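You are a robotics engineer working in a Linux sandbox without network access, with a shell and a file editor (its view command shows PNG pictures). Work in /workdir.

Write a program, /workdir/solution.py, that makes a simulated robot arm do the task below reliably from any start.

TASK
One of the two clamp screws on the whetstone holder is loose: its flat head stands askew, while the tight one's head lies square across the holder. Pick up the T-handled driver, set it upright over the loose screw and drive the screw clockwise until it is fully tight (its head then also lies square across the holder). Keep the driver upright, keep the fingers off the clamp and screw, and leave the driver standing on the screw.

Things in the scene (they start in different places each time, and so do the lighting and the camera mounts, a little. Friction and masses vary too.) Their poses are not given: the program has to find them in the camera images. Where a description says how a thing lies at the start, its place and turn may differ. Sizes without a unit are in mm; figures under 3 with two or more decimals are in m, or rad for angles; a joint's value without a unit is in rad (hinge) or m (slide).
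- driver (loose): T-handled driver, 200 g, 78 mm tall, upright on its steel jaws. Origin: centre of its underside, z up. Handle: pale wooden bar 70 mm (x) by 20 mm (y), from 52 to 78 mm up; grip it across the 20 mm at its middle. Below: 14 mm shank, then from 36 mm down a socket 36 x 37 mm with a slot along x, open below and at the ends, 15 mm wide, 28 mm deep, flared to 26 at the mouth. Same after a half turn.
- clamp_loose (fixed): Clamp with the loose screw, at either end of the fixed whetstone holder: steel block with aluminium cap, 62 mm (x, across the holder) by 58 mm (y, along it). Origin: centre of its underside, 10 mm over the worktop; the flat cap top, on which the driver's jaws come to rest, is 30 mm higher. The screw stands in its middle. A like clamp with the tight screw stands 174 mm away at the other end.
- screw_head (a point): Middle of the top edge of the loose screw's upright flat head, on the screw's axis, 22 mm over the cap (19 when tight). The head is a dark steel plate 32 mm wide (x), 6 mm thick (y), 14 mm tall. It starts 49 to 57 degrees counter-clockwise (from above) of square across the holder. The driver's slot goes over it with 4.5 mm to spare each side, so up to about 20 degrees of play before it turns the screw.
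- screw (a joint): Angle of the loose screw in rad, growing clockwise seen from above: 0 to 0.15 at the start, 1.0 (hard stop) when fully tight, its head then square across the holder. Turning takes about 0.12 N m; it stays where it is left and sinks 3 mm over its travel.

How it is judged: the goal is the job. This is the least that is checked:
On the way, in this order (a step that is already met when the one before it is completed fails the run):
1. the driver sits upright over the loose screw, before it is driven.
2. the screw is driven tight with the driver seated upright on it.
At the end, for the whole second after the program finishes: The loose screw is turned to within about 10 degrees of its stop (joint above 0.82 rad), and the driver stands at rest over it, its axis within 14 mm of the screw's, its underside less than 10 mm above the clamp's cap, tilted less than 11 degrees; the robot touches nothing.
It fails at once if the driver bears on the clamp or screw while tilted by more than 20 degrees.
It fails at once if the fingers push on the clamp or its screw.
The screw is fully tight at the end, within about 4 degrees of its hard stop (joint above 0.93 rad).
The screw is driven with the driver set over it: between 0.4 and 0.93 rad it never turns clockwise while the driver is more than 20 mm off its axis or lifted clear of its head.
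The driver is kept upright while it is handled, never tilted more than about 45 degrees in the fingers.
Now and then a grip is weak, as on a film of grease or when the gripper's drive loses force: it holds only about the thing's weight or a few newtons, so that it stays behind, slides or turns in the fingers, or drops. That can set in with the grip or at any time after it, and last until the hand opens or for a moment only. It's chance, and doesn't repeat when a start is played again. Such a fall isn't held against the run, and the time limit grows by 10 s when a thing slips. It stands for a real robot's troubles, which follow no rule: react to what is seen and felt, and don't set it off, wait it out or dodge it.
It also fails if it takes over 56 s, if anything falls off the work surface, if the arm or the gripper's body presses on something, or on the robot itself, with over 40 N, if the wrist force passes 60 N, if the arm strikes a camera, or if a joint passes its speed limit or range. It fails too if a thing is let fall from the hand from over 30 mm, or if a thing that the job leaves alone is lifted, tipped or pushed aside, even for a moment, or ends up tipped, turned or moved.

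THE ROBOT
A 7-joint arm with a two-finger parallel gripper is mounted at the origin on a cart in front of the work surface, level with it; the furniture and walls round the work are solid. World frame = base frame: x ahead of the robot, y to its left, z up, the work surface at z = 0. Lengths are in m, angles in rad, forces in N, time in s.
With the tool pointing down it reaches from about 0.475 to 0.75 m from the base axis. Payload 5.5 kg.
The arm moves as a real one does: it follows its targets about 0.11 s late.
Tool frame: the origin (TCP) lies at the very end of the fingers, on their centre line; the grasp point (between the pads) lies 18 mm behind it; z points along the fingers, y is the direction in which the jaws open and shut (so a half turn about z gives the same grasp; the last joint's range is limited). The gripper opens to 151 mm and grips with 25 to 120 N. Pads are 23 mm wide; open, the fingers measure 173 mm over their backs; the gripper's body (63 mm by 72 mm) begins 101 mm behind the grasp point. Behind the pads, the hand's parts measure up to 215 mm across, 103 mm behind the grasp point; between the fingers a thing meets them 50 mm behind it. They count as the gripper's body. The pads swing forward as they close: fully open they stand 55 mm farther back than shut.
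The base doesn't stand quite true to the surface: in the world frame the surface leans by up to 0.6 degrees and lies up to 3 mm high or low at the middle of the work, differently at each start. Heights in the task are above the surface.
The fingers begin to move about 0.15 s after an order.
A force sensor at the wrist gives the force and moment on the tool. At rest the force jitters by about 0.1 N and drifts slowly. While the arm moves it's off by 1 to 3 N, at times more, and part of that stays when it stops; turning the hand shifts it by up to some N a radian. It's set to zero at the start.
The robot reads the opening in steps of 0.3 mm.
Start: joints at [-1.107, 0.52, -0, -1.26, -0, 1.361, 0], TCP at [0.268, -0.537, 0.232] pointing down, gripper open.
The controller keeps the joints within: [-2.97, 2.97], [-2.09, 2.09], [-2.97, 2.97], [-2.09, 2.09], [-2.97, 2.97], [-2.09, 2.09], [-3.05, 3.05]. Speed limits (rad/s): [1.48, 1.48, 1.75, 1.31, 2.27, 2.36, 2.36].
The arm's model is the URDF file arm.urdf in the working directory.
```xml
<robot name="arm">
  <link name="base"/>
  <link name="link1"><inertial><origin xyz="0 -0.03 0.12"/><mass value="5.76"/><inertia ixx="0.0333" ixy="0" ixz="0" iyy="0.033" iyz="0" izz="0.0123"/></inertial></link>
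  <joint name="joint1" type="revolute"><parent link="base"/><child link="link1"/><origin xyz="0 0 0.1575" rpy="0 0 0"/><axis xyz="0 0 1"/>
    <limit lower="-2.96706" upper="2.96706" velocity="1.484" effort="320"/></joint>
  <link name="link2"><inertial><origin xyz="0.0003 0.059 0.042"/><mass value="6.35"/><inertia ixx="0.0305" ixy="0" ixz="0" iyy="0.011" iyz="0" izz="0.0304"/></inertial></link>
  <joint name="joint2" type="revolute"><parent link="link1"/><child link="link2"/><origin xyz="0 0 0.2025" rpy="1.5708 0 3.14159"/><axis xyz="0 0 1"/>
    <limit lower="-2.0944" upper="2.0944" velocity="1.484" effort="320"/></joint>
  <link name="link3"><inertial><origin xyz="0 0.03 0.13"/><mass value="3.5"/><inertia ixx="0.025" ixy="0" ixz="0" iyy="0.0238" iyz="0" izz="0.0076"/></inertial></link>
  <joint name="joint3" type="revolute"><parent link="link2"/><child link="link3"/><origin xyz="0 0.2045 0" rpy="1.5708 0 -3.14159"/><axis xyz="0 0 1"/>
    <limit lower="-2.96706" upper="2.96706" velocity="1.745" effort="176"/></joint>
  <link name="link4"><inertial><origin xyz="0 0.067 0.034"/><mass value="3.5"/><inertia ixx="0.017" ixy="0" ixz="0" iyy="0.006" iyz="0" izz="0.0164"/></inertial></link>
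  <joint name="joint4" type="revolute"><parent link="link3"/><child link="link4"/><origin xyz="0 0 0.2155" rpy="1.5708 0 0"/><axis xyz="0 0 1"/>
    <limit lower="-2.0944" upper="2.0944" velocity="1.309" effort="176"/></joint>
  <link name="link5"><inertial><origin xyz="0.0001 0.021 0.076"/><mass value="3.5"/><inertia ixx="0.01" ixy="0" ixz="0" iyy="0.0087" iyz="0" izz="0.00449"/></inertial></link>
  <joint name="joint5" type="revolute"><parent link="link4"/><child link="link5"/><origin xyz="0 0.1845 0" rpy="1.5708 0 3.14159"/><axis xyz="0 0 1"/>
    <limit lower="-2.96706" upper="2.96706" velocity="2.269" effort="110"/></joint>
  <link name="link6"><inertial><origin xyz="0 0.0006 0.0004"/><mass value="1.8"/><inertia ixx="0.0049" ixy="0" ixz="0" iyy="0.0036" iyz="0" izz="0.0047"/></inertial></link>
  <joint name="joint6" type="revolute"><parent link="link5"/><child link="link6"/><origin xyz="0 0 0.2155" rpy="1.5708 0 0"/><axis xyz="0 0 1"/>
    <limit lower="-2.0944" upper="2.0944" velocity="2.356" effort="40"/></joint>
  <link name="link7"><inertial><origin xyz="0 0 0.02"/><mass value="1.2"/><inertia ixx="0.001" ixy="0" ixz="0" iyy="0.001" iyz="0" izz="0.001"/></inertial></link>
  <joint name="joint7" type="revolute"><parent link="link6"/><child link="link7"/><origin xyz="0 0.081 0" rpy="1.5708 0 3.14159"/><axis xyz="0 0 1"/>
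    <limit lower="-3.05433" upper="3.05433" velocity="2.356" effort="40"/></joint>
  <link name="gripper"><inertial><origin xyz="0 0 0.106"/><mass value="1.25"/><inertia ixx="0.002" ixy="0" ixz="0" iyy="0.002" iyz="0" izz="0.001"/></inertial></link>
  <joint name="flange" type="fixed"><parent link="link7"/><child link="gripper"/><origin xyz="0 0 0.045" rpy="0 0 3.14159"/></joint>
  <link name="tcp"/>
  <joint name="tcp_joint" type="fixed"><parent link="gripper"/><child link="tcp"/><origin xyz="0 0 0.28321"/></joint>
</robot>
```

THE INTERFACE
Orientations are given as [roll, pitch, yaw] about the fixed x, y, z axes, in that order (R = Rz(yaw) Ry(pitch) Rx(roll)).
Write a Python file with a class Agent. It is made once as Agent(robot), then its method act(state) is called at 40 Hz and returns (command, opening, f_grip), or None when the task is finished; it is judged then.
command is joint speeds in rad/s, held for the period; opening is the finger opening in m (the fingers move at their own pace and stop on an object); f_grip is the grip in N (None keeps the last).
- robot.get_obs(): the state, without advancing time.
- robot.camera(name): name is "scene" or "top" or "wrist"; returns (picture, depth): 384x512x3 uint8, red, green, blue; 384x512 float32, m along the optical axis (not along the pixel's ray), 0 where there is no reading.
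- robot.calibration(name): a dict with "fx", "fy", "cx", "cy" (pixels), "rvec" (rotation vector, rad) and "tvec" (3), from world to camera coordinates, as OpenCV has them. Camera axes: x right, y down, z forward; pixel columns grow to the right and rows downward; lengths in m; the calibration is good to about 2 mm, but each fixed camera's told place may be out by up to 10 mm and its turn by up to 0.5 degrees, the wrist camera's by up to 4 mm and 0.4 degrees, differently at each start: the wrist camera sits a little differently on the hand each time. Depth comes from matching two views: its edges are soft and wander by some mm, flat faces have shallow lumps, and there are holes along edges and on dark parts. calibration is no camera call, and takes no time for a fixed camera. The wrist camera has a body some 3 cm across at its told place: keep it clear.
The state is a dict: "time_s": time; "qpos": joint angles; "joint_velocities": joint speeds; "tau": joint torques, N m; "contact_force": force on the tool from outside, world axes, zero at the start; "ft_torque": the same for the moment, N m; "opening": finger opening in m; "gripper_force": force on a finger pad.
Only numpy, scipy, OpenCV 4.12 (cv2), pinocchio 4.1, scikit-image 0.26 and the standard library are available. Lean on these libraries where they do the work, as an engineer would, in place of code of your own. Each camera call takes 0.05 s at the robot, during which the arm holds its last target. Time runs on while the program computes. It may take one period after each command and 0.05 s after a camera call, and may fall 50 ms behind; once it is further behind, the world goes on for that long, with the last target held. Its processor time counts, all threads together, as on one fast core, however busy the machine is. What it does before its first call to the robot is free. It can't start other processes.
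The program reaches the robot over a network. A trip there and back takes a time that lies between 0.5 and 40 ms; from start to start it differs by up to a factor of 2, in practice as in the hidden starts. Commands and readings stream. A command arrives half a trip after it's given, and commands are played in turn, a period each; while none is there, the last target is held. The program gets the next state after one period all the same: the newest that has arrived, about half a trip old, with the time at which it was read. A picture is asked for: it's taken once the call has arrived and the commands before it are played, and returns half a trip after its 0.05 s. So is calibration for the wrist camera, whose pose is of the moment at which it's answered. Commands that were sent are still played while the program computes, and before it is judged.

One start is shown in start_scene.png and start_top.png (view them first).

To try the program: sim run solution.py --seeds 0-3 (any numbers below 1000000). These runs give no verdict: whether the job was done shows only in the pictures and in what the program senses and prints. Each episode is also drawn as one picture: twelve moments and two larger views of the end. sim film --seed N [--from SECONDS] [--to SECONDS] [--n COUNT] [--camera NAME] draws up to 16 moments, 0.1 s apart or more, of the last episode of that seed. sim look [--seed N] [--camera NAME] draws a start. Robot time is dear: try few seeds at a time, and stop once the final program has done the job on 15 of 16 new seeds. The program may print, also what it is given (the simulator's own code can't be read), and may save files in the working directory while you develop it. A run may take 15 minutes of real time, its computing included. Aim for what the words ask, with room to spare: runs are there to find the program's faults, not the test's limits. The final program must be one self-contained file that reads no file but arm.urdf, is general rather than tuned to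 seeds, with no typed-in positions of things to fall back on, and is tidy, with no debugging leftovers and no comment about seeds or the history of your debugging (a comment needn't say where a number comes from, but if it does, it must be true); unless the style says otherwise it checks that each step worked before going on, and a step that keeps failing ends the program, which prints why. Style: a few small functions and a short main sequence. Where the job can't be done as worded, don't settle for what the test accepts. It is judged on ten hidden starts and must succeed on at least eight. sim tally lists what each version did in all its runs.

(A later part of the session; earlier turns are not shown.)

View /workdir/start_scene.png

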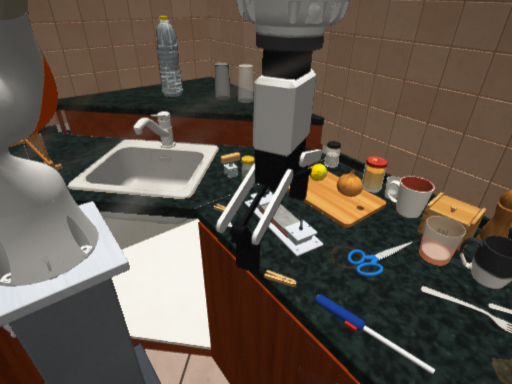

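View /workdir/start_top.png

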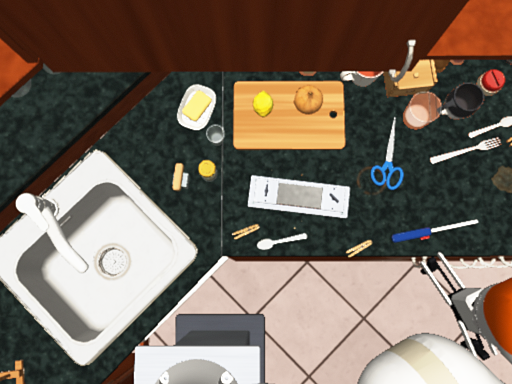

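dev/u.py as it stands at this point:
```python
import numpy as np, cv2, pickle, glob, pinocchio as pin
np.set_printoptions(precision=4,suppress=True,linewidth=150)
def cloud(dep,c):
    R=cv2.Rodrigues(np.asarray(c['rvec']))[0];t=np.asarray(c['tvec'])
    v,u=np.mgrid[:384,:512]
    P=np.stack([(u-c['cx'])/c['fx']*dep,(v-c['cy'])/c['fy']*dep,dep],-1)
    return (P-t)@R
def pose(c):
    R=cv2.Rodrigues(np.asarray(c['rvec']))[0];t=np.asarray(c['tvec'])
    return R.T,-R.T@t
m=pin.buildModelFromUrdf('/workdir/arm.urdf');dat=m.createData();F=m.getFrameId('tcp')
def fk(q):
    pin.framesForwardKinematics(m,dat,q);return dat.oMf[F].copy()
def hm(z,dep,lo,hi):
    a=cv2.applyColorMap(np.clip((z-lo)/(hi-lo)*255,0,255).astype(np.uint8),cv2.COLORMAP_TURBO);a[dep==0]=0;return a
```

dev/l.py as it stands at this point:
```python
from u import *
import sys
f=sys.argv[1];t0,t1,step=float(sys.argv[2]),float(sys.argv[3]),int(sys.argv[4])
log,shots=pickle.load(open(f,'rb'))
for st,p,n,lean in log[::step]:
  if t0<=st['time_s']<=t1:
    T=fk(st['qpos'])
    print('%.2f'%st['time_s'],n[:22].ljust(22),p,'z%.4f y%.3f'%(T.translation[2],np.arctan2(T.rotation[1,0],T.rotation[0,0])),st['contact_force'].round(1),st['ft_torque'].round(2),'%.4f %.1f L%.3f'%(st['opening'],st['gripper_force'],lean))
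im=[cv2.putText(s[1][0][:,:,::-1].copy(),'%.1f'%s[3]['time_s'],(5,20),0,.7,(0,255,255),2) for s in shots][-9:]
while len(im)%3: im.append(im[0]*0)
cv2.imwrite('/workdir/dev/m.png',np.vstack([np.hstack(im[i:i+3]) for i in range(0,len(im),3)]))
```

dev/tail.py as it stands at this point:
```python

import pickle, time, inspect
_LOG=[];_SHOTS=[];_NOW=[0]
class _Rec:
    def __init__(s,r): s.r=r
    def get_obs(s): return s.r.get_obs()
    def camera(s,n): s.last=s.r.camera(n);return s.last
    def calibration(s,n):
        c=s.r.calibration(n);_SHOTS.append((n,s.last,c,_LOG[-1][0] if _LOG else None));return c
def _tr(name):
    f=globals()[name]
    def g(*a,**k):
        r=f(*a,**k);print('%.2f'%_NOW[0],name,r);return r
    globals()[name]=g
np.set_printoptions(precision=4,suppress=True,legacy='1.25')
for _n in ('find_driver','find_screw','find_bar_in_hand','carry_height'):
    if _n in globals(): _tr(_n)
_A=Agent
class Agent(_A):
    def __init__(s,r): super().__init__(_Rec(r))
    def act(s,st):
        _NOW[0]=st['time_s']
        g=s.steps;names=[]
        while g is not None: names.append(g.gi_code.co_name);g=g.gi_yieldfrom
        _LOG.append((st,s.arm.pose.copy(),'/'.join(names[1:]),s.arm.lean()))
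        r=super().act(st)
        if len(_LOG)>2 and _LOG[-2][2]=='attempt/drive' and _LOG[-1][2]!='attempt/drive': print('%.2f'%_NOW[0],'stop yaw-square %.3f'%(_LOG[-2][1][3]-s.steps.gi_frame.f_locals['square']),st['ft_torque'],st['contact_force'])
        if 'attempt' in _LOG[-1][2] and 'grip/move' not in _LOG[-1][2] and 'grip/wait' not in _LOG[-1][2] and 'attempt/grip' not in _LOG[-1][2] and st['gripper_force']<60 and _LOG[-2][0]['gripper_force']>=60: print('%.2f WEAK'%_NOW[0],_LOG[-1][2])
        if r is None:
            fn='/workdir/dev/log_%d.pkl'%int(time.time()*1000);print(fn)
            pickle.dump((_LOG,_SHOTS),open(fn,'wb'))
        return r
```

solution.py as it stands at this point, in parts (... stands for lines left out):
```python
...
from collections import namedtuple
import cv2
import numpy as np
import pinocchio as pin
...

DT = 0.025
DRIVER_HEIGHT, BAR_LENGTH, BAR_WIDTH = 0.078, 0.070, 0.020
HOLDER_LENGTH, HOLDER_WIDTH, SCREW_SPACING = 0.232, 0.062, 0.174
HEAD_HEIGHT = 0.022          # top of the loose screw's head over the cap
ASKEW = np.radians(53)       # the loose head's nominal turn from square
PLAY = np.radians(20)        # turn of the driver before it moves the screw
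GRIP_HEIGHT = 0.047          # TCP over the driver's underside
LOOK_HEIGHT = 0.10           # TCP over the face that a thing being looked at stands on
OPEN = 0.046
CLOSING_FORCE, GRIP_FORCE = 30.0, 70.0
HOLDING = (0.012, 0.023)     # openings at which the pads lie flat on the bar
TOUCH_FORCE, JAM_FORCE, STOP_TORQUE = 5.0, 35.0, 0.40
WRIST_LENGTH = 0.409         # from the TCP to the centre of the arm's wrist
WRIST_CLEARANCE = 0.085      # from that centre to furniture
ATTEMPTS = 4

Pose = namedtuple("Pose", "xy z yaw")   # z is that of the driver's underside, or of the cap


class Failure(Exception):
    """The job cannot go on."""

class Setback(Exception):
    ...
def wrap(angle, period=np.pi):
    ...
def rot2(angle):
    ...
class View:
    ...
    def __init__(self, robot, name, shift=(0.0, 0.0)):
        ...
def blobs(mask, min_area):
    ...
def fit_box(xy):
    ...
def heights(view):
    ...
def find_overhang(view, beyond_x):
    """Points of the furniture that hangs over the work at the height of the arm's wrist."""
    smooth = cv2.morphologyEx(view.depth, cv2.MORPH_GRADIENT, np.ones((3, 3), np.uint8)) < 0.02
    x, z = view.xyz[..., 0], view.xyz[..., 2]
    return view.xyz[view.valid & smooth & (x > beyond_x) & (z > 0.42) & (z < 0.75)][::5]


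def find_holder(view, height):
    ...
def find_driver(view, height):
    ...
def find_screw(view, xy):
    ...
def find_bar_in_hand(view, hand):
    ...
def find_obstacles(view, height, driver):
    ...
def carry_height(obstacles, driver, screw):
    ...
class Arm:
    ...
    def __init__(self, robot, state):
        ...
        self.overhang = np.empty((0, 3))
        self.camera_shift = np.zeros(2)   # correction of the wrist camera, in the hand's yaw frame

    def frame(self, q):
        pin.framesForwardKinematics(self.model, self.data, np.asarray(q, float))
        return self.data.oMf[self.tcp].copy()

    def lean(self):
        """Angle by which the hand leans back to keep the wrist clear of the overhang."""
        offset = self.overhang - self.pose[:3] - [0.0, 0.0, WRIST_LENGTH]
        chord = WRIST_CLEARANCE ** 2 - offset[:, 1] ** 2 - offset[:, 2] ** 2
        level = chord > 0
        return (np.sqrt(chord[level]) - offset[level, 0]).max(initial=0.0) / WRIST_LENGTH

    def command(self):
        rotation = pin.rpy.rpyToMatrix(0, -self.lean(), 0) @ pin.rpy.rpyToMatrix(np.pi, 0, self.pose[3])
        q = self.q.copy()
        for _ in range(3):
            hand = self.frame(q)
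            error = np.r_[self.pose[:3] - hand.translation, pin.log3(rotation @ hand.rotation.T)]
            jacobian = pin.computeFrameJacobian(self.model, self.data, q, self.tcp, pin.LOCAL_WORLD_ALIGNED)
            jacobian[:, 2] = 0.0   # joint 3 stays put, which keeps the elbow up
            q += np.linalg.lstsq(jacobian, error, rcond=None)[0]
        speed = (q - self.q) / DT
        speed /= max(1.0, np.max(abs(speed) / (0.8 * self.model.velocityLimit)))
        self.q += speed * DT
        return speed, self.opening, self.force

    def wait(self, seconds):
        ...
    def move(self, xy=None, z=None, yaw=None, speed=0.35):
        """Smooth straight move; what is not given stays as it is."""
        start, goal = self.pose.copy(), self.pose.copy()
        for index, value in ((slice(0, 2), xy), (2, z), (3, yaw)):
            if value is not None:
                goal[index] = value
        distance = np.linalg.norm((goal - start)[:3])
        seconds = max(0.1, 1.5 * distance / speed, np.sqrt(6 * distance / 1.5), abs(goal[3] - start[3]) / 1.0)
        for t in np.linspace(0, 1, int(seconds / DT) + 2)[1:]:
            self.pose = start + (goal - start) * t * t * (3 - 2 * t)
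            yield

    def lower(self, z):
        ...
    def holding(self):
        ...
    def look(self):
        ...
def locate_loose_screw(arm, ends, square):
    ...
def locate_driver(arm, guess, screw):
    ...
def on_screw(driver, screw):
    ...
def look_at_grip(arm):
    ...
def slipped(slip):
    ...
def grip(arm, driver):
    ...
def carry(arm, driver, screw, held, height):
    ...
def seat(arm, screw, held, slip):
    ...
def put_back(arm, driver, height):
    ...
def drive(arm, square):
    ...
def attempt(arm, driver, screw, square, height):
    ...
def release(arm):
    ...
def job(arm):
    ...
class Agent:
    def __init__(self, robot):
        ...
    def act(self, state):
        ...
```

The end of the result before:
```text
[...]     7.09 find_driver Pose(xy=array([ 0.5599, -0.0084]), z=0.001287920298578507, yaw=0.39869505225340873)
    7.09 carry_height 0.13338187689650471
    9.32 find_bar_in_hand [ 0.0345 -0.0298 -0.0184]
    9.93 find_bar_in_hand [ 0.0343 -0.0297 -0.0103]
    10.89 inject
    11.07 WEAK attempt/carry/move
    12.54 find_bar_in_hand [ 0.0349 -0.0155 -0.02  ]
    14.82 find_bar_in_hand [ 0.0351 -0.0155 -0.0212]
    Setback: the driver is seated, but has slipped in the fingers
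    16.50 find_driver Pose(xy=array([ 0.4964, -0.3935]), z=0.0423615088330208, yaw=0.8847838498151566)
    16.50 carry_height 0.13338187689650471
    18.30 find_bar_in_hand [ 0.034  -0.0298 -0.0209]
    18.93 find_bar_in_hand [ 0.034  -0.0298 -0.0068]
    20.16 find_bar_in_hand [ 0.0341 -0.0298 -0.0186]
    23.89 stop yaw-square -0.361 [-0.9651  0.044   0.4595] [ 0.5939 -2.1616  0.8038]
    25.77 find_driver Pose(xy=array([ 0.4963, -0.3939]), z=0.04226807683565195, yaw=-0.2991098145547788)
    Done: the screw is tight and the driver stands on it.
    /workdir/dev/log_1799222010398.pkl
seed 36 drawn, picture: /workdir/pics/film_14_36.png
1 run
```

```bash
cd /workdir; cat solution.py > dev/w.py; cat >> dev/w.py <<'E'
import pickle
def job(arm):
    out=[]
    def snap():
        for n in('top','scene'): out.append((n,arm.robot.camera(n),arm.robot.calibration(n),arm.state))
    snap()
    yield from arm.move([.5,-.135],.13,0.)
    yield from arm.wait(.4);snap()
    yield from arm.move([.5,-.2],.085,0.)
    yield from arm.wait(.4);snap()
    pickle.dump(out,open('/workdir/dev/w.pkl','wb'))
E
sim run dev/w.py --seeds 28 | head -3
cat > dev/a.py <<'E'
from u import *
import sys;sys.path.insert(0,'/workdir')
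from solution import *
class R:
    def __init__(s,sh): s.sh=sh
    def camera(s,n): return s.sh[1]
    def calibration(s,n): return s.sh[2]
S=pickle.load(open('/workdir/dev/w.pkl','rb'))
v=View(R(S[0]),'');o=find_overhang(v,.47);k=abs(o[:,1]-.08)<.08;print(o[k].min(0),np.median(o[k],0))
img=np.zeros((800,1600,3),np.uint8)
for sh,col in zip(S[2:],[(0,255,0),(0,0,255),(255,255,0),(255,0,255)]):
    v=View(R(sh),'');T=fk(sh[3]['qpos']);w=T.translation+[0,0,.409]
    sm=cv2.morphologyEx(v.depth, cv2.MORPH_GRADIENT, np.ones((3, 3), np.uint8)) < 0.03
    Q=v.xyz[v.valid&sm]-w;Q=Q[(abs(Q)<.19).all(1)];a=np.arctan2(w[1],w[0]);Q[:,:2]=Q[:,:2]@rot2(a)
    img[(400-Q[:,2]*2000).astype(int),(400+Q[:,0]*2000).astype(int)]=col
    Q=Q[Q[:,0]<.11]
    img[(400-Q[:,1]*2000).astype(int),(1200+Q[:,0]*2000).astype(int)]=col
for r in(100,170,200):
  cv2.circle(img,(400,400),r,(90,90,90));cv2.circle(img,(1200,400),r,(90,90,90))
cv2.imwrite('/workdir/dev/m.png',np.vstack([img[:,:1536],np.hstack([S[2][1][0],S[4][1][0],S[5][1][0]])[:,:,::-1]]))
for f in ['1799221813216','1799221816211']:
  log,shots=pickle.load(open(f'/workdir/dev/log_{f}.pkl','rb'))
  for st,p,n,l in log[::3]:
    if p[0]>.6 and p[2]<.135: print(n,p,round(l,3),(st['tau']-pin.computeGeneralizedGravity(m,dat,st['qpos']))[[1,3]].round(1),end='\n')
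  break
E
python dev/a.py
```

View /workdir/dev/m.png

View /workdir/pics/film_11_28.png

```text
seed 28: ran (5.08 s)
  peaks (forces smoothed over 0.04 s; joint_speed as a share of its limit): {'wrist_N': 2.27, 'joint_speed': 0.44}
seed 28 drawn, picture: /workdir/pics/film_15_28.png
[0.6496 0.0001 0.5745] [0.6538 0.0779 0.6785]
attempt/grip/move [ 0.6093 -0.0244  0.1322  1.4906] 0.098 [ 6.1 -0.6]
attempt/grip/move [ 0.6093 -0.0244  0.1252  1.4906] 0.091 [ 7.6 -0.1]
attempt/grip/move [ 0.6093 -0.0244  0.1163  1.4906] 0.078 [7.9 1.1]
attempt/grip/move [ 0.6093 -0.0244  0.1061  1.4906] 0.059 [9.1 2.8]
attempt/grip/move [ 0.6093 -0.0244  0.0952  1.4906] 0.03 [10.6  5.1]
attempt/grip/move [ 0.6093 -0.0244  0.0842  1.4906] 0.0 [15.3  9.6]
attempt/grip/move [ 0.6093 -0.0244  0.0734  1.4906] 0.0 [-19.6 -15.2]
attempt/grip/move [ 0.6093 -0.0244  0.0636  1.4906] 0.0 [-9.  -5.3]
attempt/grip/move [ 0.6093 -0.0244  0.0553  1.4906] 0.0 [-3.7 -0.7]
attempt/grip/move [ 0.6093 -0.0244  0.0491  1.4906] 0.0 [-3.7  0.7]
attempt/grip/move [ 0.6093 -0.0244  0.0454  1.4906] 0.0 [-4.5  1.3]
attempt/grip/wait [ 0.6093 -0.0244  0.0446  1.4906] 0.0 [-5.8  1.6]
attempt/grip/wait [ 0.6093 -0.0244  0.0446  1.4906] 0.0 [-3.9  1. ]
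attempt/grip/wait [ 0.6093 -0.0244  0.0446  1.4906] 0.0 [-1.1  0.2]
attempt/grip/wait [ 0.6093 -0.0244  0.0446  1.4906] 0.0 [-0.3 -0.1]
attempt/grip/wait [ 0.6093 -0.0244  0.0446  1.4906] 0.0 [-0.1 -0.1]
attempt/grip/wait [ 0.6093 -0.0244  0.0446  1.4906] 0.0 [-0.1 -0.1]
attempt/grip/look_at_grip/look/wait [ 0.6093 -0.0244  0.0446  1.4906] 0.0 [19.7 -8. ]
attempt/grip/look_at_grip/look/wait [ 0.6093 -0.0244  0.0446  1.4906] 0.0 [ 8.1 -3.2]
attempt/grip/look_at_grip/look/wait [ 0.6093 -0.0244  0.0446  1.4906] 0.0 [ 8.1 -3.2]
attempt/grip/look_at_grip/look/wait [ 0.6093 -0.0244  0.0446  1.4906] 0.0 [ 8.1 -3.2]
attempt/carry/move [ 0.6093 -0.0244  0.0477  1.4906] 0.0 [ 4.4 -2.1]
attempt/carry/move [ 0.6093 -0.0244  0.0535  1.4906] 0.0 [-9.2  3.2]
attempt/carry/move [ 0.6093 -0.0244  0.0566  1.4906] 0.0 [-1.8  0.8]
attempt/carry/look_at_grip/look/wait [ 0.6093 -0.0244  0.0566  1.4906] 0.0 [ 5.2 -1.5]
attempt/carry/look_at_grip/look/wait [ 0.6093 -0.0244  0.0566  1.4906] 0.0 [ 1.1 -0.2]
attempt/carry/look_at_grip/look/wait [ 0.6093 -0.0244  0.0566  1.4906] 0.0 [-0.7  0.4]
attempt/carry/look_at_grip/look/wait [ 0.6093 -0.0244  0.0566  1.4906] 0.0 [-1.2  0.5]
attempt/carry/move [ 0.6093 -0.0244  0.0603  1.4906] 0.0 [-4.3  1.4]
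attempt/carry/move [ 0.6093 -0.0244  0.0699  1.4906] 0.0 [-11.6   3.9]
attempt/carry/move [ 0.6093 -0.0244  0.0832  1.4906] 0.0 [-10.7   4. ]
attempt/carry/move [ 0.6093 -0.0244  0.098   1.4906] 0.038 [-27.4 -13.1]
attempt/carry/move [ 0.6093 -0.0244  0.112   1.4906] 0.071 [-14.3  -7. ]
attempt/carry/move [ 0.6093 -0.0244  0.1231  1.4906] 0.088 [10.2  6. ]
attempt/carry/move [ 0.6093 -0.0244  0.129   1.4906] 0.095 [16.1  5.2]
attempt/carry/move [ 0.609  -0.0254  0.1295  1.4885] 0.095 [17.5  2.1]
attempt/carry/move [ 0.6075 -0.0304  0.1295  1.4784] 0.091 [7.1 1.4]
attempt/carry/move [ 0.6049 -0.0393  0.1295  1.4605] 0.084 [1.2 1.4]
attempt/carry/move [ 0.6013 -0.0516  0.1295  1.4356] 0.075 [0.1 1.5]
```

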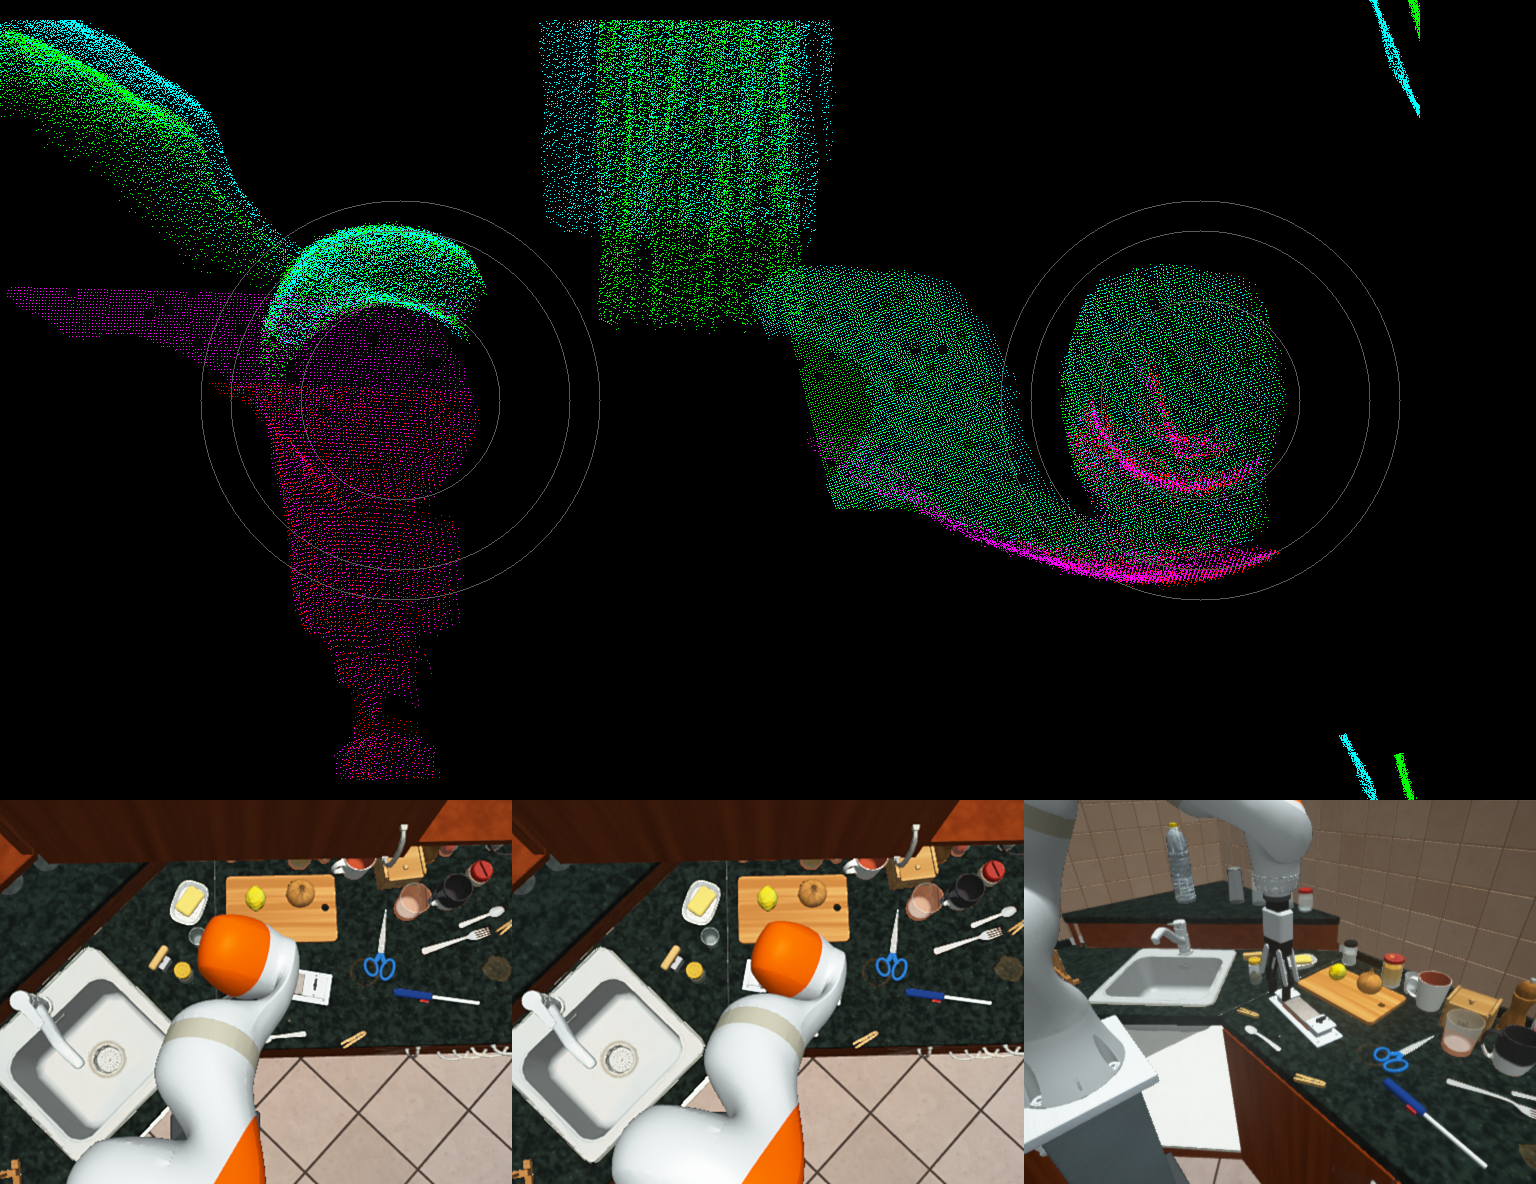

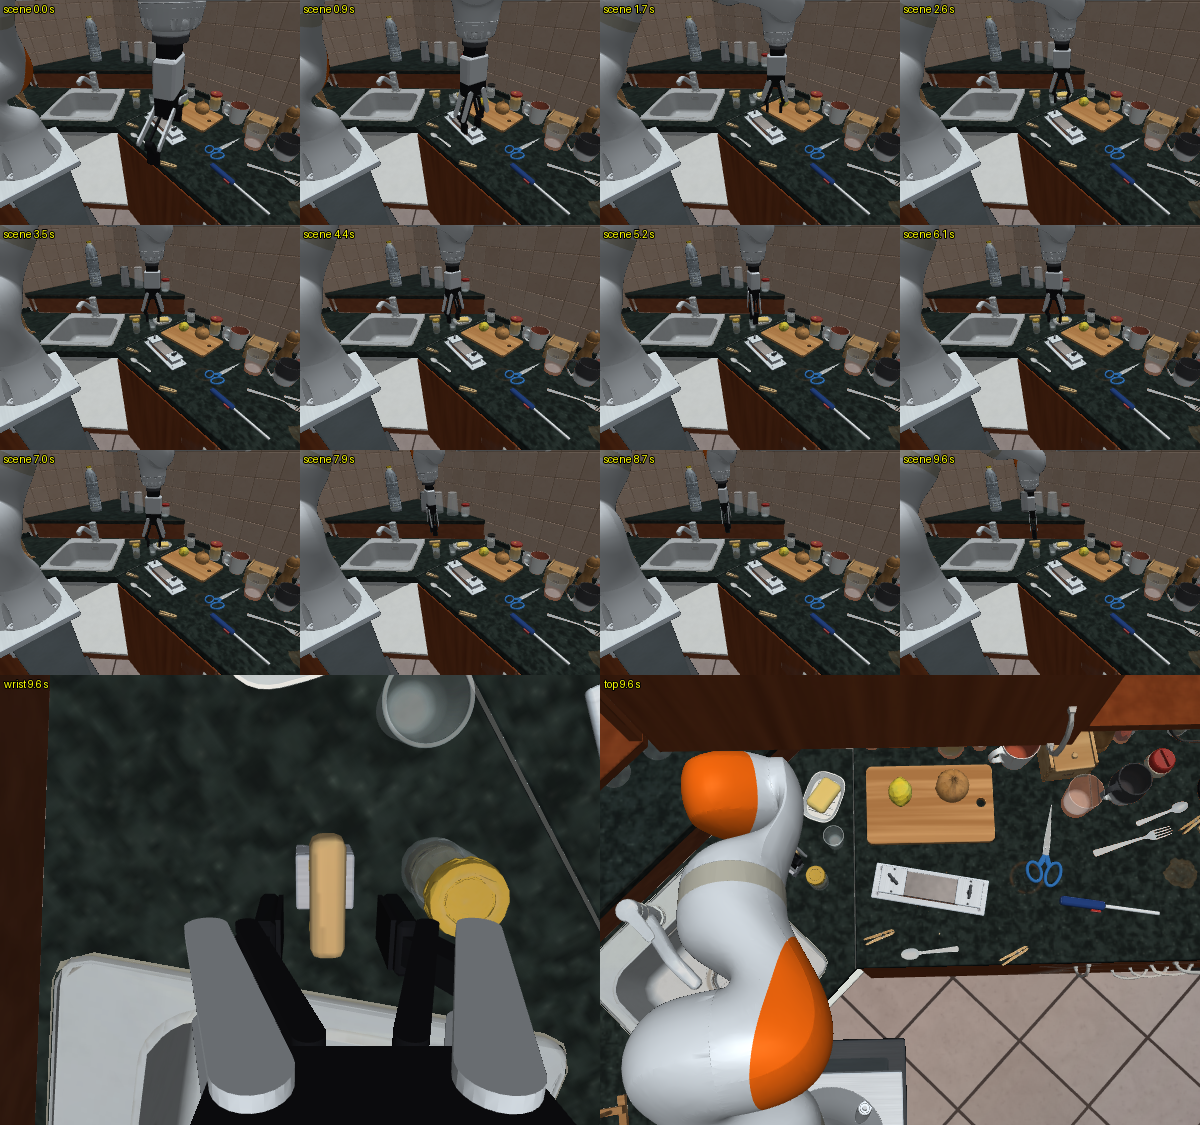

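```bash
cd /workdir; python - <<'E'
s=open('solution.py').read()
def rep(a,b):
    global s
    assert s.count(a)==1,a
    s=s.replace(a,b)
rep('''WRIST_LENGTH = 0.409         # from the TCP to the centre of the arm's wrist
WRIST_CLEARANCE = 0.085      # from that centre to furniture
''','''WRIST_LENGTH = 0.44          # from the TCP to the centre of the round cap on the arm's wrist
WRIST_CLEARANCE = 0.08       # kept between that centre and the furniture
''')
rep('''    return view.xyz[view.valid & smooth & (x > beyond_x) & (z > 0.42) & (z < 0.75)][::5]
''','''    points = view.xyz[view.valid & smooth & (x > beyond_x) & (z > 0.42) & (z < 0.75)][::5]
    return points - [0.0, 0.0, 0.01]   # its lower edge is missing from the depth picture
''')
rep("def lean(self):","def lean(self, pose):")
rep("self.overhang - self.pose[:3]","self.overhang - pose[:3]")
rep("-self.lean(), 0)","-self.lean(self.pose), 0)")
rep('''        seconds = max(0.1, 1.5 * distance / speed, np.sqrt(6 * distance / 1.5), abs(goal[3] - start[3]) / 1.0)
''','''        seconds = max(0.1, 1.5 * distance / speed, np.sqrt(6 * distance / ACCELERATION),
                      abs(goal[3] - start[3]) / YAW_RATE, abs(self.lean(goal) - self.lean(start)) / LEAN_RATE)
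''')
rep("ATTEMPTS = 4\n","ACCELERATION, YAW_RATE, LEAN_RATE = 1.5, 1.0, 0.12\nATTEMPTS = 4\n")
rep("OPEN = 0.046","OPEN = 0.042")
rep("GRIP_HEIGHT = 0.047","GRIP_HEIGHT = 0.048")
open('solution.py','w').write(s)
E
sed -i 's/s.arm.lean()/s.arm.lean(s.arm.pose)/' dev/tail.py
cat > dev/a.py <<'E'
from u import *
import sys;sys.path.insert(0,'/workdir')
from solution import *
class R:
    def __init__(s,sh): s.sh=sh
    def camera(s,n): return s.sh[1]
    def calibration(s,n): return s.sh[2]
img=np.zeros((700,900,3),np.uint8)
for f in glob.glob('/workdir/dev/log_17992218*'):
  log,shots=pickle.load(open(f,'rb'))
  sh=shots[1];v=View(R(sh),'');T=fk(sh[3]['qpos'])
  sm=cv2.morphologyEx(cv2.medianBlur(v.depth,3), cv2.MORPH_GRADIENT, np.ones((3, 3), np.uint8)) < 0.012
  Q=(v.xyz[v.valid&sm]-T.translation)@T.rotation;Q=Q[(Q[:,2]<.01)&(Q[:,2]>-.12)&(abs(Q[:,1])<.089)]
  img[(620+Q[:,2]*5000).astype(int),(450+Q[:,1]*5000).astype(int)]=255
for i in range(0,900,50): img[:,i,1]|=60
for i in range(20,700,50): img[i,:,1]|=60
img[620,:,2]=255;img[:,450,2]=255
cv2.imwrite('/workdir/dev/m.png',img)
E
python dev/a.py
mk(){ cat solution.py dev/tail.py dev/fault.py > dev/f_$1.py; echo "FAULT='$1';DUR=$2;GAP=$3" >> dev/f_$1.py; }
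mk lift 9 .022;sim run dev/f_lift.py --seeds 28; python dev/l.py dev/log_1799221964198.pkl 13.3 14.2 1 | cut -c1-150;python dev/a.py;  python dev/l.py dev/log_1799221918293.pkl 19.6 22.2 2 | cut -c1-150; python dev/a.py
```

View /workdir/dev/m.png

```text
seed 28: ran (30.14 s, 0.05 s of it while the program computed)
  peaks (forces smoothed over 0.04 s; joint_speed as a share of its limit): {'wrist_N': 12.75, 'joint_speed': 0.8}
  printed:
    0.00 find_driver Pose(xy=array([0.6137, 0.0954]), z=-0.0012582502032768977, yaw=-0.7309837097395815)
    1.96 find_screw Pose(xy=array([ 0.5384, -0.3221]), z=0.042749102493636865, yaw=-0.1982174349635173)
    3.18 find_screw Pose(xy=array([ 0.5712, -0.1508]), z=0.043012560887980084, yaw=0.6741155650856894)
    6.71 find_screw Pose(xy=array([ 0.5739, -0.1458]), z=0.043063298489870616, yaw=0.6903923763983864)
    8.58 find_driver Pose(xy=array([0.6157, 0.083 ]), z=0.0037768646845616066, yaw=-0.5960342041878732)
    8.58 carry_height 0.1620787852059159
    10.88 find_bar_in_hand [ 0.0344 -0.0286 -0.0413]
    10.97 inject
    11.15 WEAK attempt/carry/move
    11.47 find_bar_in_hand [ 0.0338 -0.0172 -0.031 ]
    Setback: the driver did not come up with the hand
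    15.20 find_driver Pose(xy=array([0.6158, 0.0833]), z=0.003753053881725796, yaw=-0.6043779674753607)
    15.20 carry_height 0.1620787852059159
    17.47 find_bar_in_hand [ 0.0338 -0.0287 -0.0348]
    18.07 find_bar_in_hand [ 0.0338 -0.0287 -0.0328]
    20.57 find_bar_in_hand [ 0.0338 -0.0287 -0.0306]
    23.02 find_bar_in_hand [ 0.0337 -0.0286 -0.0403]
    26.84 stop yaw-square -0.386 [-0.2414  0.1611  0.477 ] [-0.6581 -0.256  -0.7923]
    28.72 find_driver Pose(xy=array([ 0.5725, -0.1487]), z=0.04304183025630397, yaw=-0.45021535341946617)
    Done: the screw is tight and the driver stands on it.
    /workdir/dev/log_1799222154071.pkl
seed 28 drawn, picture: /workdir/pics/film_16_28.png
1 run
13.32 attempt/seat/lower     [ 0.4478 -0.3062  0.1064  1.0529] z0.1097 y1.053 [ 0.5  0.7 -1.7] [ 0.01 -0.01  0.01] 0.0169 70.2 L0.000
13.34 attempt/seat/lower     [ 0.4478 -0.3062  0.1057  1.0529] z0.1090 y1.053 [ 0.4  1.  -1.8] [ 0.01 -0.01 -0.  ] 0.0169 70.2 L0.000
13.37 attempt/seat/lower     [ 0.4478 -0.3062  0.1049  1.0529] z0.1082 y1.053 [ 0.8  0.7 -2. ] [-0.   -0.01  0.  ] 0.0169 70.2 L0.000
13.39 attempt/seat/lower     [ 0.4478 -0.3062  0.1042  1.0529] z0.1075 y1.053 [ 0.6  0.2 -1.9] [ 0.01 -0.01 -0.  ] 0.0169 70.2 L0.000
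13.42 attempt/seat/lower     [ 0.4478 -0.3062  0.1034  1.0529] z0.1067 y1.053 [ 0.9  0.6 -1.9] [ 0.02 -0.02  0.  ] 0.0169 70.2 L0.000
13.44 attempt/seat/lower     [ 0.4478 -0.3062  0.1027  1.0529] z0.1060 y1.053 [ 0.5  0.4 -1.8] [ 0.01 -0.02 -0.01] 0.0169 70.2 L0.000
13.47 attempt/seat/lower     [ 0.4478 -0.3062  0.1019  1.0529] z0.1052 y1.053 [-0.1  0.6 -1.6] [ 0.01 -0.02 -0.  ] 0.0169 70.2 L0.000
13.49 attempt/seat/lower     [ 0.4478 -0.3062  0.1012  1.0529] z0.1045 y1.053 [ 0.   1.2 -1.4] [ 0.   -0.02 -0.01] 0.0169 70.2 L0.000
13.52 attempt/seat/lower     [ 0.4478 -0.3062  0.1004  1.0529] z0.1037 y1.053 [ 0.2  1.  -1.1] [ 0.03 -0.   -0.  ] 0.0186 34.8 L0.000
13.54 attempt/seat/lower     [ 0.4478 -0.3062  0.0997  1.0529] z0.1030 y1.053 [0.4 0.8 0.3] [ 0.02 -0.01  0.  ] 0.0214 0.0 L0.000
13.57 attempt/seat/lower     [ 0.4478 -0.3062  0.0989  1.0529] z0.1023 y1.053 [0.3 0.4 0.3] [ 0.02 -0.02  0.  ] 0.0220 0.0 L0.000
13.59 attempt/seat/lower     [ 0.4478 -0.3062  0.0982  1.0529] z0.1015 y1.053 [-2.1  1.8 -1. ] [ 0.07  0.13 -0.  ] 0.0220 0.0 L0.000
13.62 attempt/seat/lower     [ 0.4478 -0.3062  0.0974  1.0529] z0.1008 y1.053 [-1.   1.1  0.1] [0.06 0.05 0.01] 0.0220 0.0 L0.000
13.64 attempt/seat/lower     [ 0.4478 -0.3062  0.0967  1.0529] z0.1000 y1.053 [-0.1  1.1 -0.1] [ 0.03 -0.01 -0.01] 0.0220 0.0 L0.000
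13.67 attempt/seat/lower     [ 0.4478 -0.3062  0.0959  1.0529] z0.0993 y1.053 [ 0.9  0.4 -0.3] [ 0.02 -0.02 -0.01] 0.0220 0.0 L0.000
13.69 attempt/seat/lower     [ 0.4478 -0.3062  0.0952  1.0529] z0.0985 y1.053 [1.  0.6 0. ] [ 0.02 -0.01 -0.01] 0.0220 0.0 L0.000
13.72 attempt/seat/lower     [ 0.4478 -0.3062  0.0944  1.0529] z0.0978 y1.053 [ 0.8  0.6 -0.2] [ 0.01 -0.02  0.  ] 0.0220 0.0 L0.000
13.74 attempt/seat/lower     [ 0.4478 -0.3062  0.0943  1.0529] z0.0970 y1.053 [ 0.9  0.3 -0.1] [ 0.02 -0.01 -0.  ] 0.0220 0.0 L0.000
13.77 attempt/seat/lower     [ 0.4478 -0.3062  0.0941  1.0529] z0.0963 y1.053 [ 0.6  0.9 -0.4] [ 0.01 -0.02  0.01] 0.0220 0.0 L0.000
13.79 attempt/seat/lower     [ 0.4478 -0.3062  0.094   1.0529] z0.0956 y1.053 [ 0.7  0.9 -0.5] [ 0.01 -0.02 -0.  ] 0.0220 0.0 L0.000
13.82 attempt/seat/lower     [ 0.4478 -0.3062  0.0938  1.0529] z0.0951 y1.053 [0.2 0.8 0.8] [-0.16 -0.26  0.02] 0.0207 1.1 L0.000
13.84 attempt/seat/lower     [ 0.4478 -0.3062  0.0937  1.0529] z0.0950 y1.053 [-6.6  5.  52.4] [1.64 2.43 0.02] 0.0180 49.9 L0.000
13.87 attempt/seat/look_at_g [ 0.4478 -0.3062  0.095   1.0529] z0.0952 y1.053 [-5.5  4.7 42.8] [1.42 1.96 0.01] 0.0169 68.0 L0.000
13.89 attempt/seat/look_at_g [ 0.4478 -0.3062  0.095   1.0529] z0.0953 y1.053 [-6.7  5.4 43.9] [1.6  2.26 0.01] 0.0169 68.1 L0.000
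13.92 attempt/seat/look_at_g [ 0.4478 -0.3062  0.095   1.0529] z0.0953 y1.053 [-5.4  4.7 34.4] [1.37 1.9  0.  ] 0.0169 68.4 L0.000
13.94 attempt/seat/look_at_g [ 0.4478 -0.3062  0.095   1.0529] z0.0954 y1.053 [-3.6  3.4 26.1] [0.96 1.26 0.01] 0.0169 68.9 L0.000
13.97 attempt/seat/look_at_g [ 0.4478 -0.3062  0.095   1.0529] z0.0955 y1.053 [-3.1  3.3 22.4] [0.84 1.11 0.  ] 0.0166 69.1 L0.000
13.99 attempt/seat/look_at_g [ 0.4478 -0.3062  0.095   1.0529] z0.0955 y1.053 [-2.8  3.  20.6] [0.78 1.01 0.01] 0.0166 69.2 L0.000
14.02 attempt/seat/look_at_g [ 0.4478 -0.3062  0.095   1.0529] z0.0955 y1.053 [-2.5  2.8 19.5] [0.71 0.93 0.  ] 0.0166 69.3 L0.000
14.04 attempt/seat/look_at_g [ 0.4478 -0.3062  0.095   1.0529] z0.0955 y1.053 [-2.3  2.7 19. ] [ 0.68  0.87 -0.  ] 0.0166 69.3 L0.000
14.07 attempt/seat/look_at_g [ 0.4478 -0.3062  0.095   1.0529] z0.0955 y1.053 [-2.2  2.6 18.6] [ 0.67  0.85 -0.  ] 0.0166 69.4 L0.000
14.09 attempt/seat/look_at_g [ 0.4478 -0.3062  0.095   1.0529] z0.0955 y1.053 [-2.1  2.5 18.6] [0.65 0.83 0.  ] 0.0166 69.4 L0.000
14.12 attempt/seat/look_at_g [ 0.4478 -0.3062  0.095   1.0529] z0.0955 y1.053 [-2.1  2.5 18.5] [0.64 0.81 0.01] 0.0166 69.4 L0.000
14.14 attempt/seat/look_at_g [ 0.4478 -0.3062  0.095   1.0529] z0.0955 y1.053 [-2.1  2.5 18.4] [0.63 0.81 0.01] 0.0166 69.4 L0.000
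19.60 attempt/grip/wait      [ 0.5384 -0.2291  0.0953  0.2888] z0.0955 y0.289 [-3.8  2.6  5. ] [0.21 0.39 0.07] 0.0186 29.5 L0.000
19.65 attempt/grip/wait      [ 0.5384 -0.2291  0.0953  0.2888] z0.0955 y0.289 [-3.7  2.9  6. ] [0.26 0.35 0.07] 0.0186 29.7 L0.000
19.70 attempt/grip/look_at_g [ 0.5384 -0.2291  0.0953  0.2888] z0.0956 y0.289 [-4.1  4.3 20.5] [0.62 0.75 0.05] 0.0169 69.6 L0.000
19.75 attempt/grip/look_at_g [ 0.5384 -0.2291  0.0953  0.2888] z0.0958 y0.289 [-5.4  4.2 15.1] [0.64 0.85 0.07] 0.0169 70.1 L0.000
19.80 attempt/grip/look_at_g [ 0.5384 -0.2291  0.0953  0.2888] z0.0958 y0.289 [-5.3  4.1 15. ] [0.64 0.86 0.06] 0.0169 70.1 L0.000
19.85 attempt/grip/look_at_g [ 0.5384 -0.2291  0.0953  0.2888] z0.0958 y0.289 [-5.4  4.2 15.1] [0.64 0.86 0.07] 0.0169 70.1 L0.000
19.90 attempt/grip/look_at_g [ 0.5384 -0.2291  0.0953  0.2888] z0.0958 y0.289 [-5.2  4.2 15. ] [0.64 0.86 0.07] 0.0169 70.1 L0.000
19.95 attempt/grip/look_at_g [ 0.5384 -0.2291  0.0953  0.2888] z0.0958 y0.289 [-5.3  4.3 15. ] [0.64 0.85 0.06] 0.0169 70.1 L0.000
20.07 attempt/carry/move     [ 0.5384 -0.2291  0.0956  0.2888] z0.0958 y0.289 [-5.3  4.3 15. ] [0.64 0.86 0.06] 0.0169 70.1 L0.000
20.12 attempt/carry/move     [ 0.5384 -0.2291  0.0973  0.2888] z0.0958 y0.289 [-4.8  3.9 10.4] [0.49 0.7  0.06] 0.0169 69.6 L0.000
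20.18 attempt/carry/move     [ 0.5384 -0.2291  0.0983  0.2888] z0.0962 y0.289 [-2.9  2.1 -3.5] [0.08 0.01 0.09] 0.0166 70.4 L0.000
20.23 attempt/carry/move     [ 0.5381 -0.229   0.0983  0.2888] z0.0970 y0.289 [-2.8  1.8 -1.8] [0.04 0.   0.09] 0.0166 70.4 L0.000
20.27 attempt/carry/move     [ 0.5377 -0.2289  0.0983  0.2888] z0.0977 y0.289 [-2.8  1.9 -2.1] [ 0.03 -0.03  0.09] 0.0166 70.4 L0.000
20.32 attempt/carry/look_at_ [ 0.5376 -0.2289  0.0983  0.2888] z0.0980 y0.289 [-2.6  1.5 -2.5] [-0.02 -0.01  0.07] 0.0166 70.4 L0.000
20.38 attempt/carry/look_at_ [ 0.5376 -0.2289  0.0983  0.2888] z0.0982 y0.289 [-2.7  1.7 -2.3] [-0.01 -0.    0.08] 0.0166 70.4 L0.000
20.43 attempt/carry/look_at_ [ 0.5376 -0.2289  0.0983  0.2888] z0.0982 y0.289 [-2.7  1.6 -2.4] [-0.1  -0.04  0.08] 0.0176 57.3 L0.000
20.48 attempt/carry/look_at_ [ 0.5376 -0.2289  0.0983  0.2888] z0.0982 y0.289 [-2.6  1.6 -1.8] [-0.11 -0.05  0.09] 0.0190 24.5 L0.000
20.52 attempt/carry/look_at_ [ 0.5376 -0.2289  0.0983  0.2888] z0.0983 y0.289 [-2.5  1.9 -0.7] [-0.04 -0.02  0.08] 0.0190 22.5 L0.000
20.57 attempt/carry/look_at_ [ 0.5376 -0.2289  0.0983  0.2888] z0.0983 y0.289 [-2.7  1.8 -1.4] [-0.07 -0.03  0.09] 0.0190 22.5 L0.000
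20.70 attempt/seat/move      [ 0.5376 -0.2289  0.0983  0.2888] z0.0983 y0.289 [-2.7  1.7 -1.5] [-0.07 -0.05  0.08] 0.0190 22.3 L0.000
20.75 attempt/seat/move      [ 0.5376 -0.2289  0.0983  0.2888] z0.0983 y0.289 [-2.7  1.7 -1.5] [-0.08 -0.05  0.09] 0.0190 22.3 L0.000
20.80 attempt/seat/move      [ 0.5376 -0.2289  0.0983  0.2888] z0.0983 y0.289 [-2.6  1.7 -1.5] [-0.06 -0.05  0.08] 0.0190 22.3 L0.000
20.85 attempt/seat/wait      [ 0.5376 -0.2289  0.0983  0.2888] z0.0983 y0.289 [-2.6  1.7 -1.5] [-0.09 -0.04  0.08] 0.0190 22.3 L0.000
20.90 attempt/seat/wait      [ 0.5376 -0.2289  0.0983  0.2888] z0.0983 y0.289 [-2.6  1.7 -1.4] [-0.08 -0.04  0.08] 0.0190 22.3 L0.000
20.95 attempt/seat/lower     [ 0.5376 -0.2289  0.0983  0.2888] z0.0983 y0.289 [-2.7  1.7 -1.4] [-0.08 -0.05  0.09] 0.0190 22.3 L0.000
21.00 attempt/seat/lower     [ 0.5376 -0.2289  0.0983  0.2888] z0.0983 y0.289 [-2.6  1.7 -1.4] [-0.08 -0.06  0.08] 0.0190 22.3 L0.000
21.05 attempt/seat/lower     [ 0.5376 -0.2289  0.098   0.2888] z0.0983 y0.289 [-2.6  1.7 -1.3] [-0.07 -0.04  0.09] 0.0190 22.3 L0.000
21.10 attempt/seat/lower     [ 0.5376 -0.2289  0.0977  0.2888] z0.0982 y0.289 [-2.9  2.2  2.4] [0.09 0.08 0.08] 0.0190 22.1 L0.000
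21.15 attempt/seat/lower     [ 0.5376 -0.2289  0.0974  0.2888] z0.0981 y0.289 [-3.2  2.4  2.6] [0.12 0.09 0.08] 0.0190 22.2 L0.000
21.20 attempt/seat/lower     [ 0.5376 -0.2289  0.0971  0.2888] z0.0978 y0.289 [-3.2  2.3  2.5] [0.14 0.06 0.08] 0.0190 22.3 L0.000
21.25 attempt/seat/lower     [ 0.5376 -0.2289  0.0968  0.2888] z0.0976 y0.289 [-3.   2.5  2.3] [0.15 0.03 0.09] 0.0190 22.3 L0.000
21.30 attempt/seat/lower     [ 0.5376 -0.2289  0.0965  0.2888] z0.0973 y0.289 [-3.1  2.4  2.7] [0.15 0.03 0.08] 0.0190 22.3 L0.000
21.35 attempt/seat/lower     [ 0.5376 -0.2289  0.0962  0.2888] z0.0970 y0.289 [-2.9  2.1  2.6] [0.15 0.04 0.08] 0.0190 22.3 L0.000
21.40 attempt/seat/lower     [ 0.5376 -0.2289  0.0959  0.2888] z0.0967 y0.289 [-2.9  2.4  2.6] [0.15 0.04 0.09] 0.0190 22.3 L0.000
21.45 attempt/seat/lower     [ 0.5376 -0.2289  0.0956  0.2888] z0.0964 y0.289 [-3.   2.4  2.6] [0.13 0.04 0.07] 0.0190 22.3 L0.000
21.50 attempt/seat/lower     [ 0.5376 -0.2289  0.0953  0.2888] z0.0961 y0.289 [-2.6  2.5  2.7] [0.15 0.02 0.09] 0.0190 22.3 L0.000
21.55 attempt/seat/lower     [ 0.5376 -0.2289  0.095   0.2888] z0.0958 y0.289 [-2.8  2.3  2.4] [0.14 0.03 0.09] 0.0190 22.3 L0.000
21.60 attempt/seat/lower     [ 0.5376 -0.2289  0.0947  0.2888] z0.0955 y0.289 [-3.   2.4  2.5] [0.13 0.03 0.08] 0.0190 22.3 L0.000
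21.65 attempt/seat/lower     [ 0.5376 -0.2289  0.0944  0.2888] z0.0952 y0.289 [-2.9  2.3  2.4] [0.14 0.03 0.08] 0.0190 22.3 L0.000
21.70 attempt/seat/lower     [ 0.5376 -0.2289  0.0941  0.2888] z0.0949 y0.289 [-2.9  2.4  2.6] [0.14 0.03 0.08] 0.0190 22.3 L0.000
21.75 attempt/seat/look_at_g [ 0.5376 -0.2289  0.0947  0.2888] z0.0946 y0.289 [-2.7  2.4  2.5] [0.14 0.04 0.08] 0.0190 22.3 L0.000
21.80 attempt/seat/look_at_g [ 0.5376 -0.2289  0.0947  0.2888] z0.0944 y0.289 [-2.5  2.2  0.7] [ 0.07 -0.05  0.08] 0.0190 22.1 L0.000
21.85 attempt/seat/look_at_g [ 0.5376 -0.2289  0.0947  0.2888] z0.0945 y0.289 [-2.3  1.7 -1.8] [-0.08 -0.07  0.08] 0.0190 21.7 L0.000
21.90 attempt/seat/look_at_g [ 0.5376 -0.2289  0.0947  0.2888] z0.0946 y0.289 [-2.5  1.5 -1.6] [-0.07 -0.05  0.09] 0.0190 21.6 L0.000
21.95 attempt/seat/look_at_g [ 0.5376 -0.2289  0.0947  0.2888] z0.0946 y0.289 [-2.5  1.7 -1.7] [-0.07 -0.05  0.08] 0.0190 21.6 L0.000
22.00 attempt/seat/look_at_g [ 0.5376 -0.2289  0.0947  0.2888] z0.0947 y0.289 [-2.5  1.7 -1.7] [-0.07 -0.07  0.08] 0.0190 21.5 L0.000
22.12 attempt/drive          [ 0.5376 -0.2289  0.0947  0.2738] z0.0947 y0.289 [-2.5  1.8 -1.8] [-0.09 -0.07  0.09] 0.0190 21.5 L0.000
22.18 attempt/drive          [ 0.5376 -0.2289  0.0947  0.2438] z0.0947 y0.285 [-2.5  1.8 -1.4] [-0.13 -0.11  0.1 ] 0.0190 21.6 L0.000
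```

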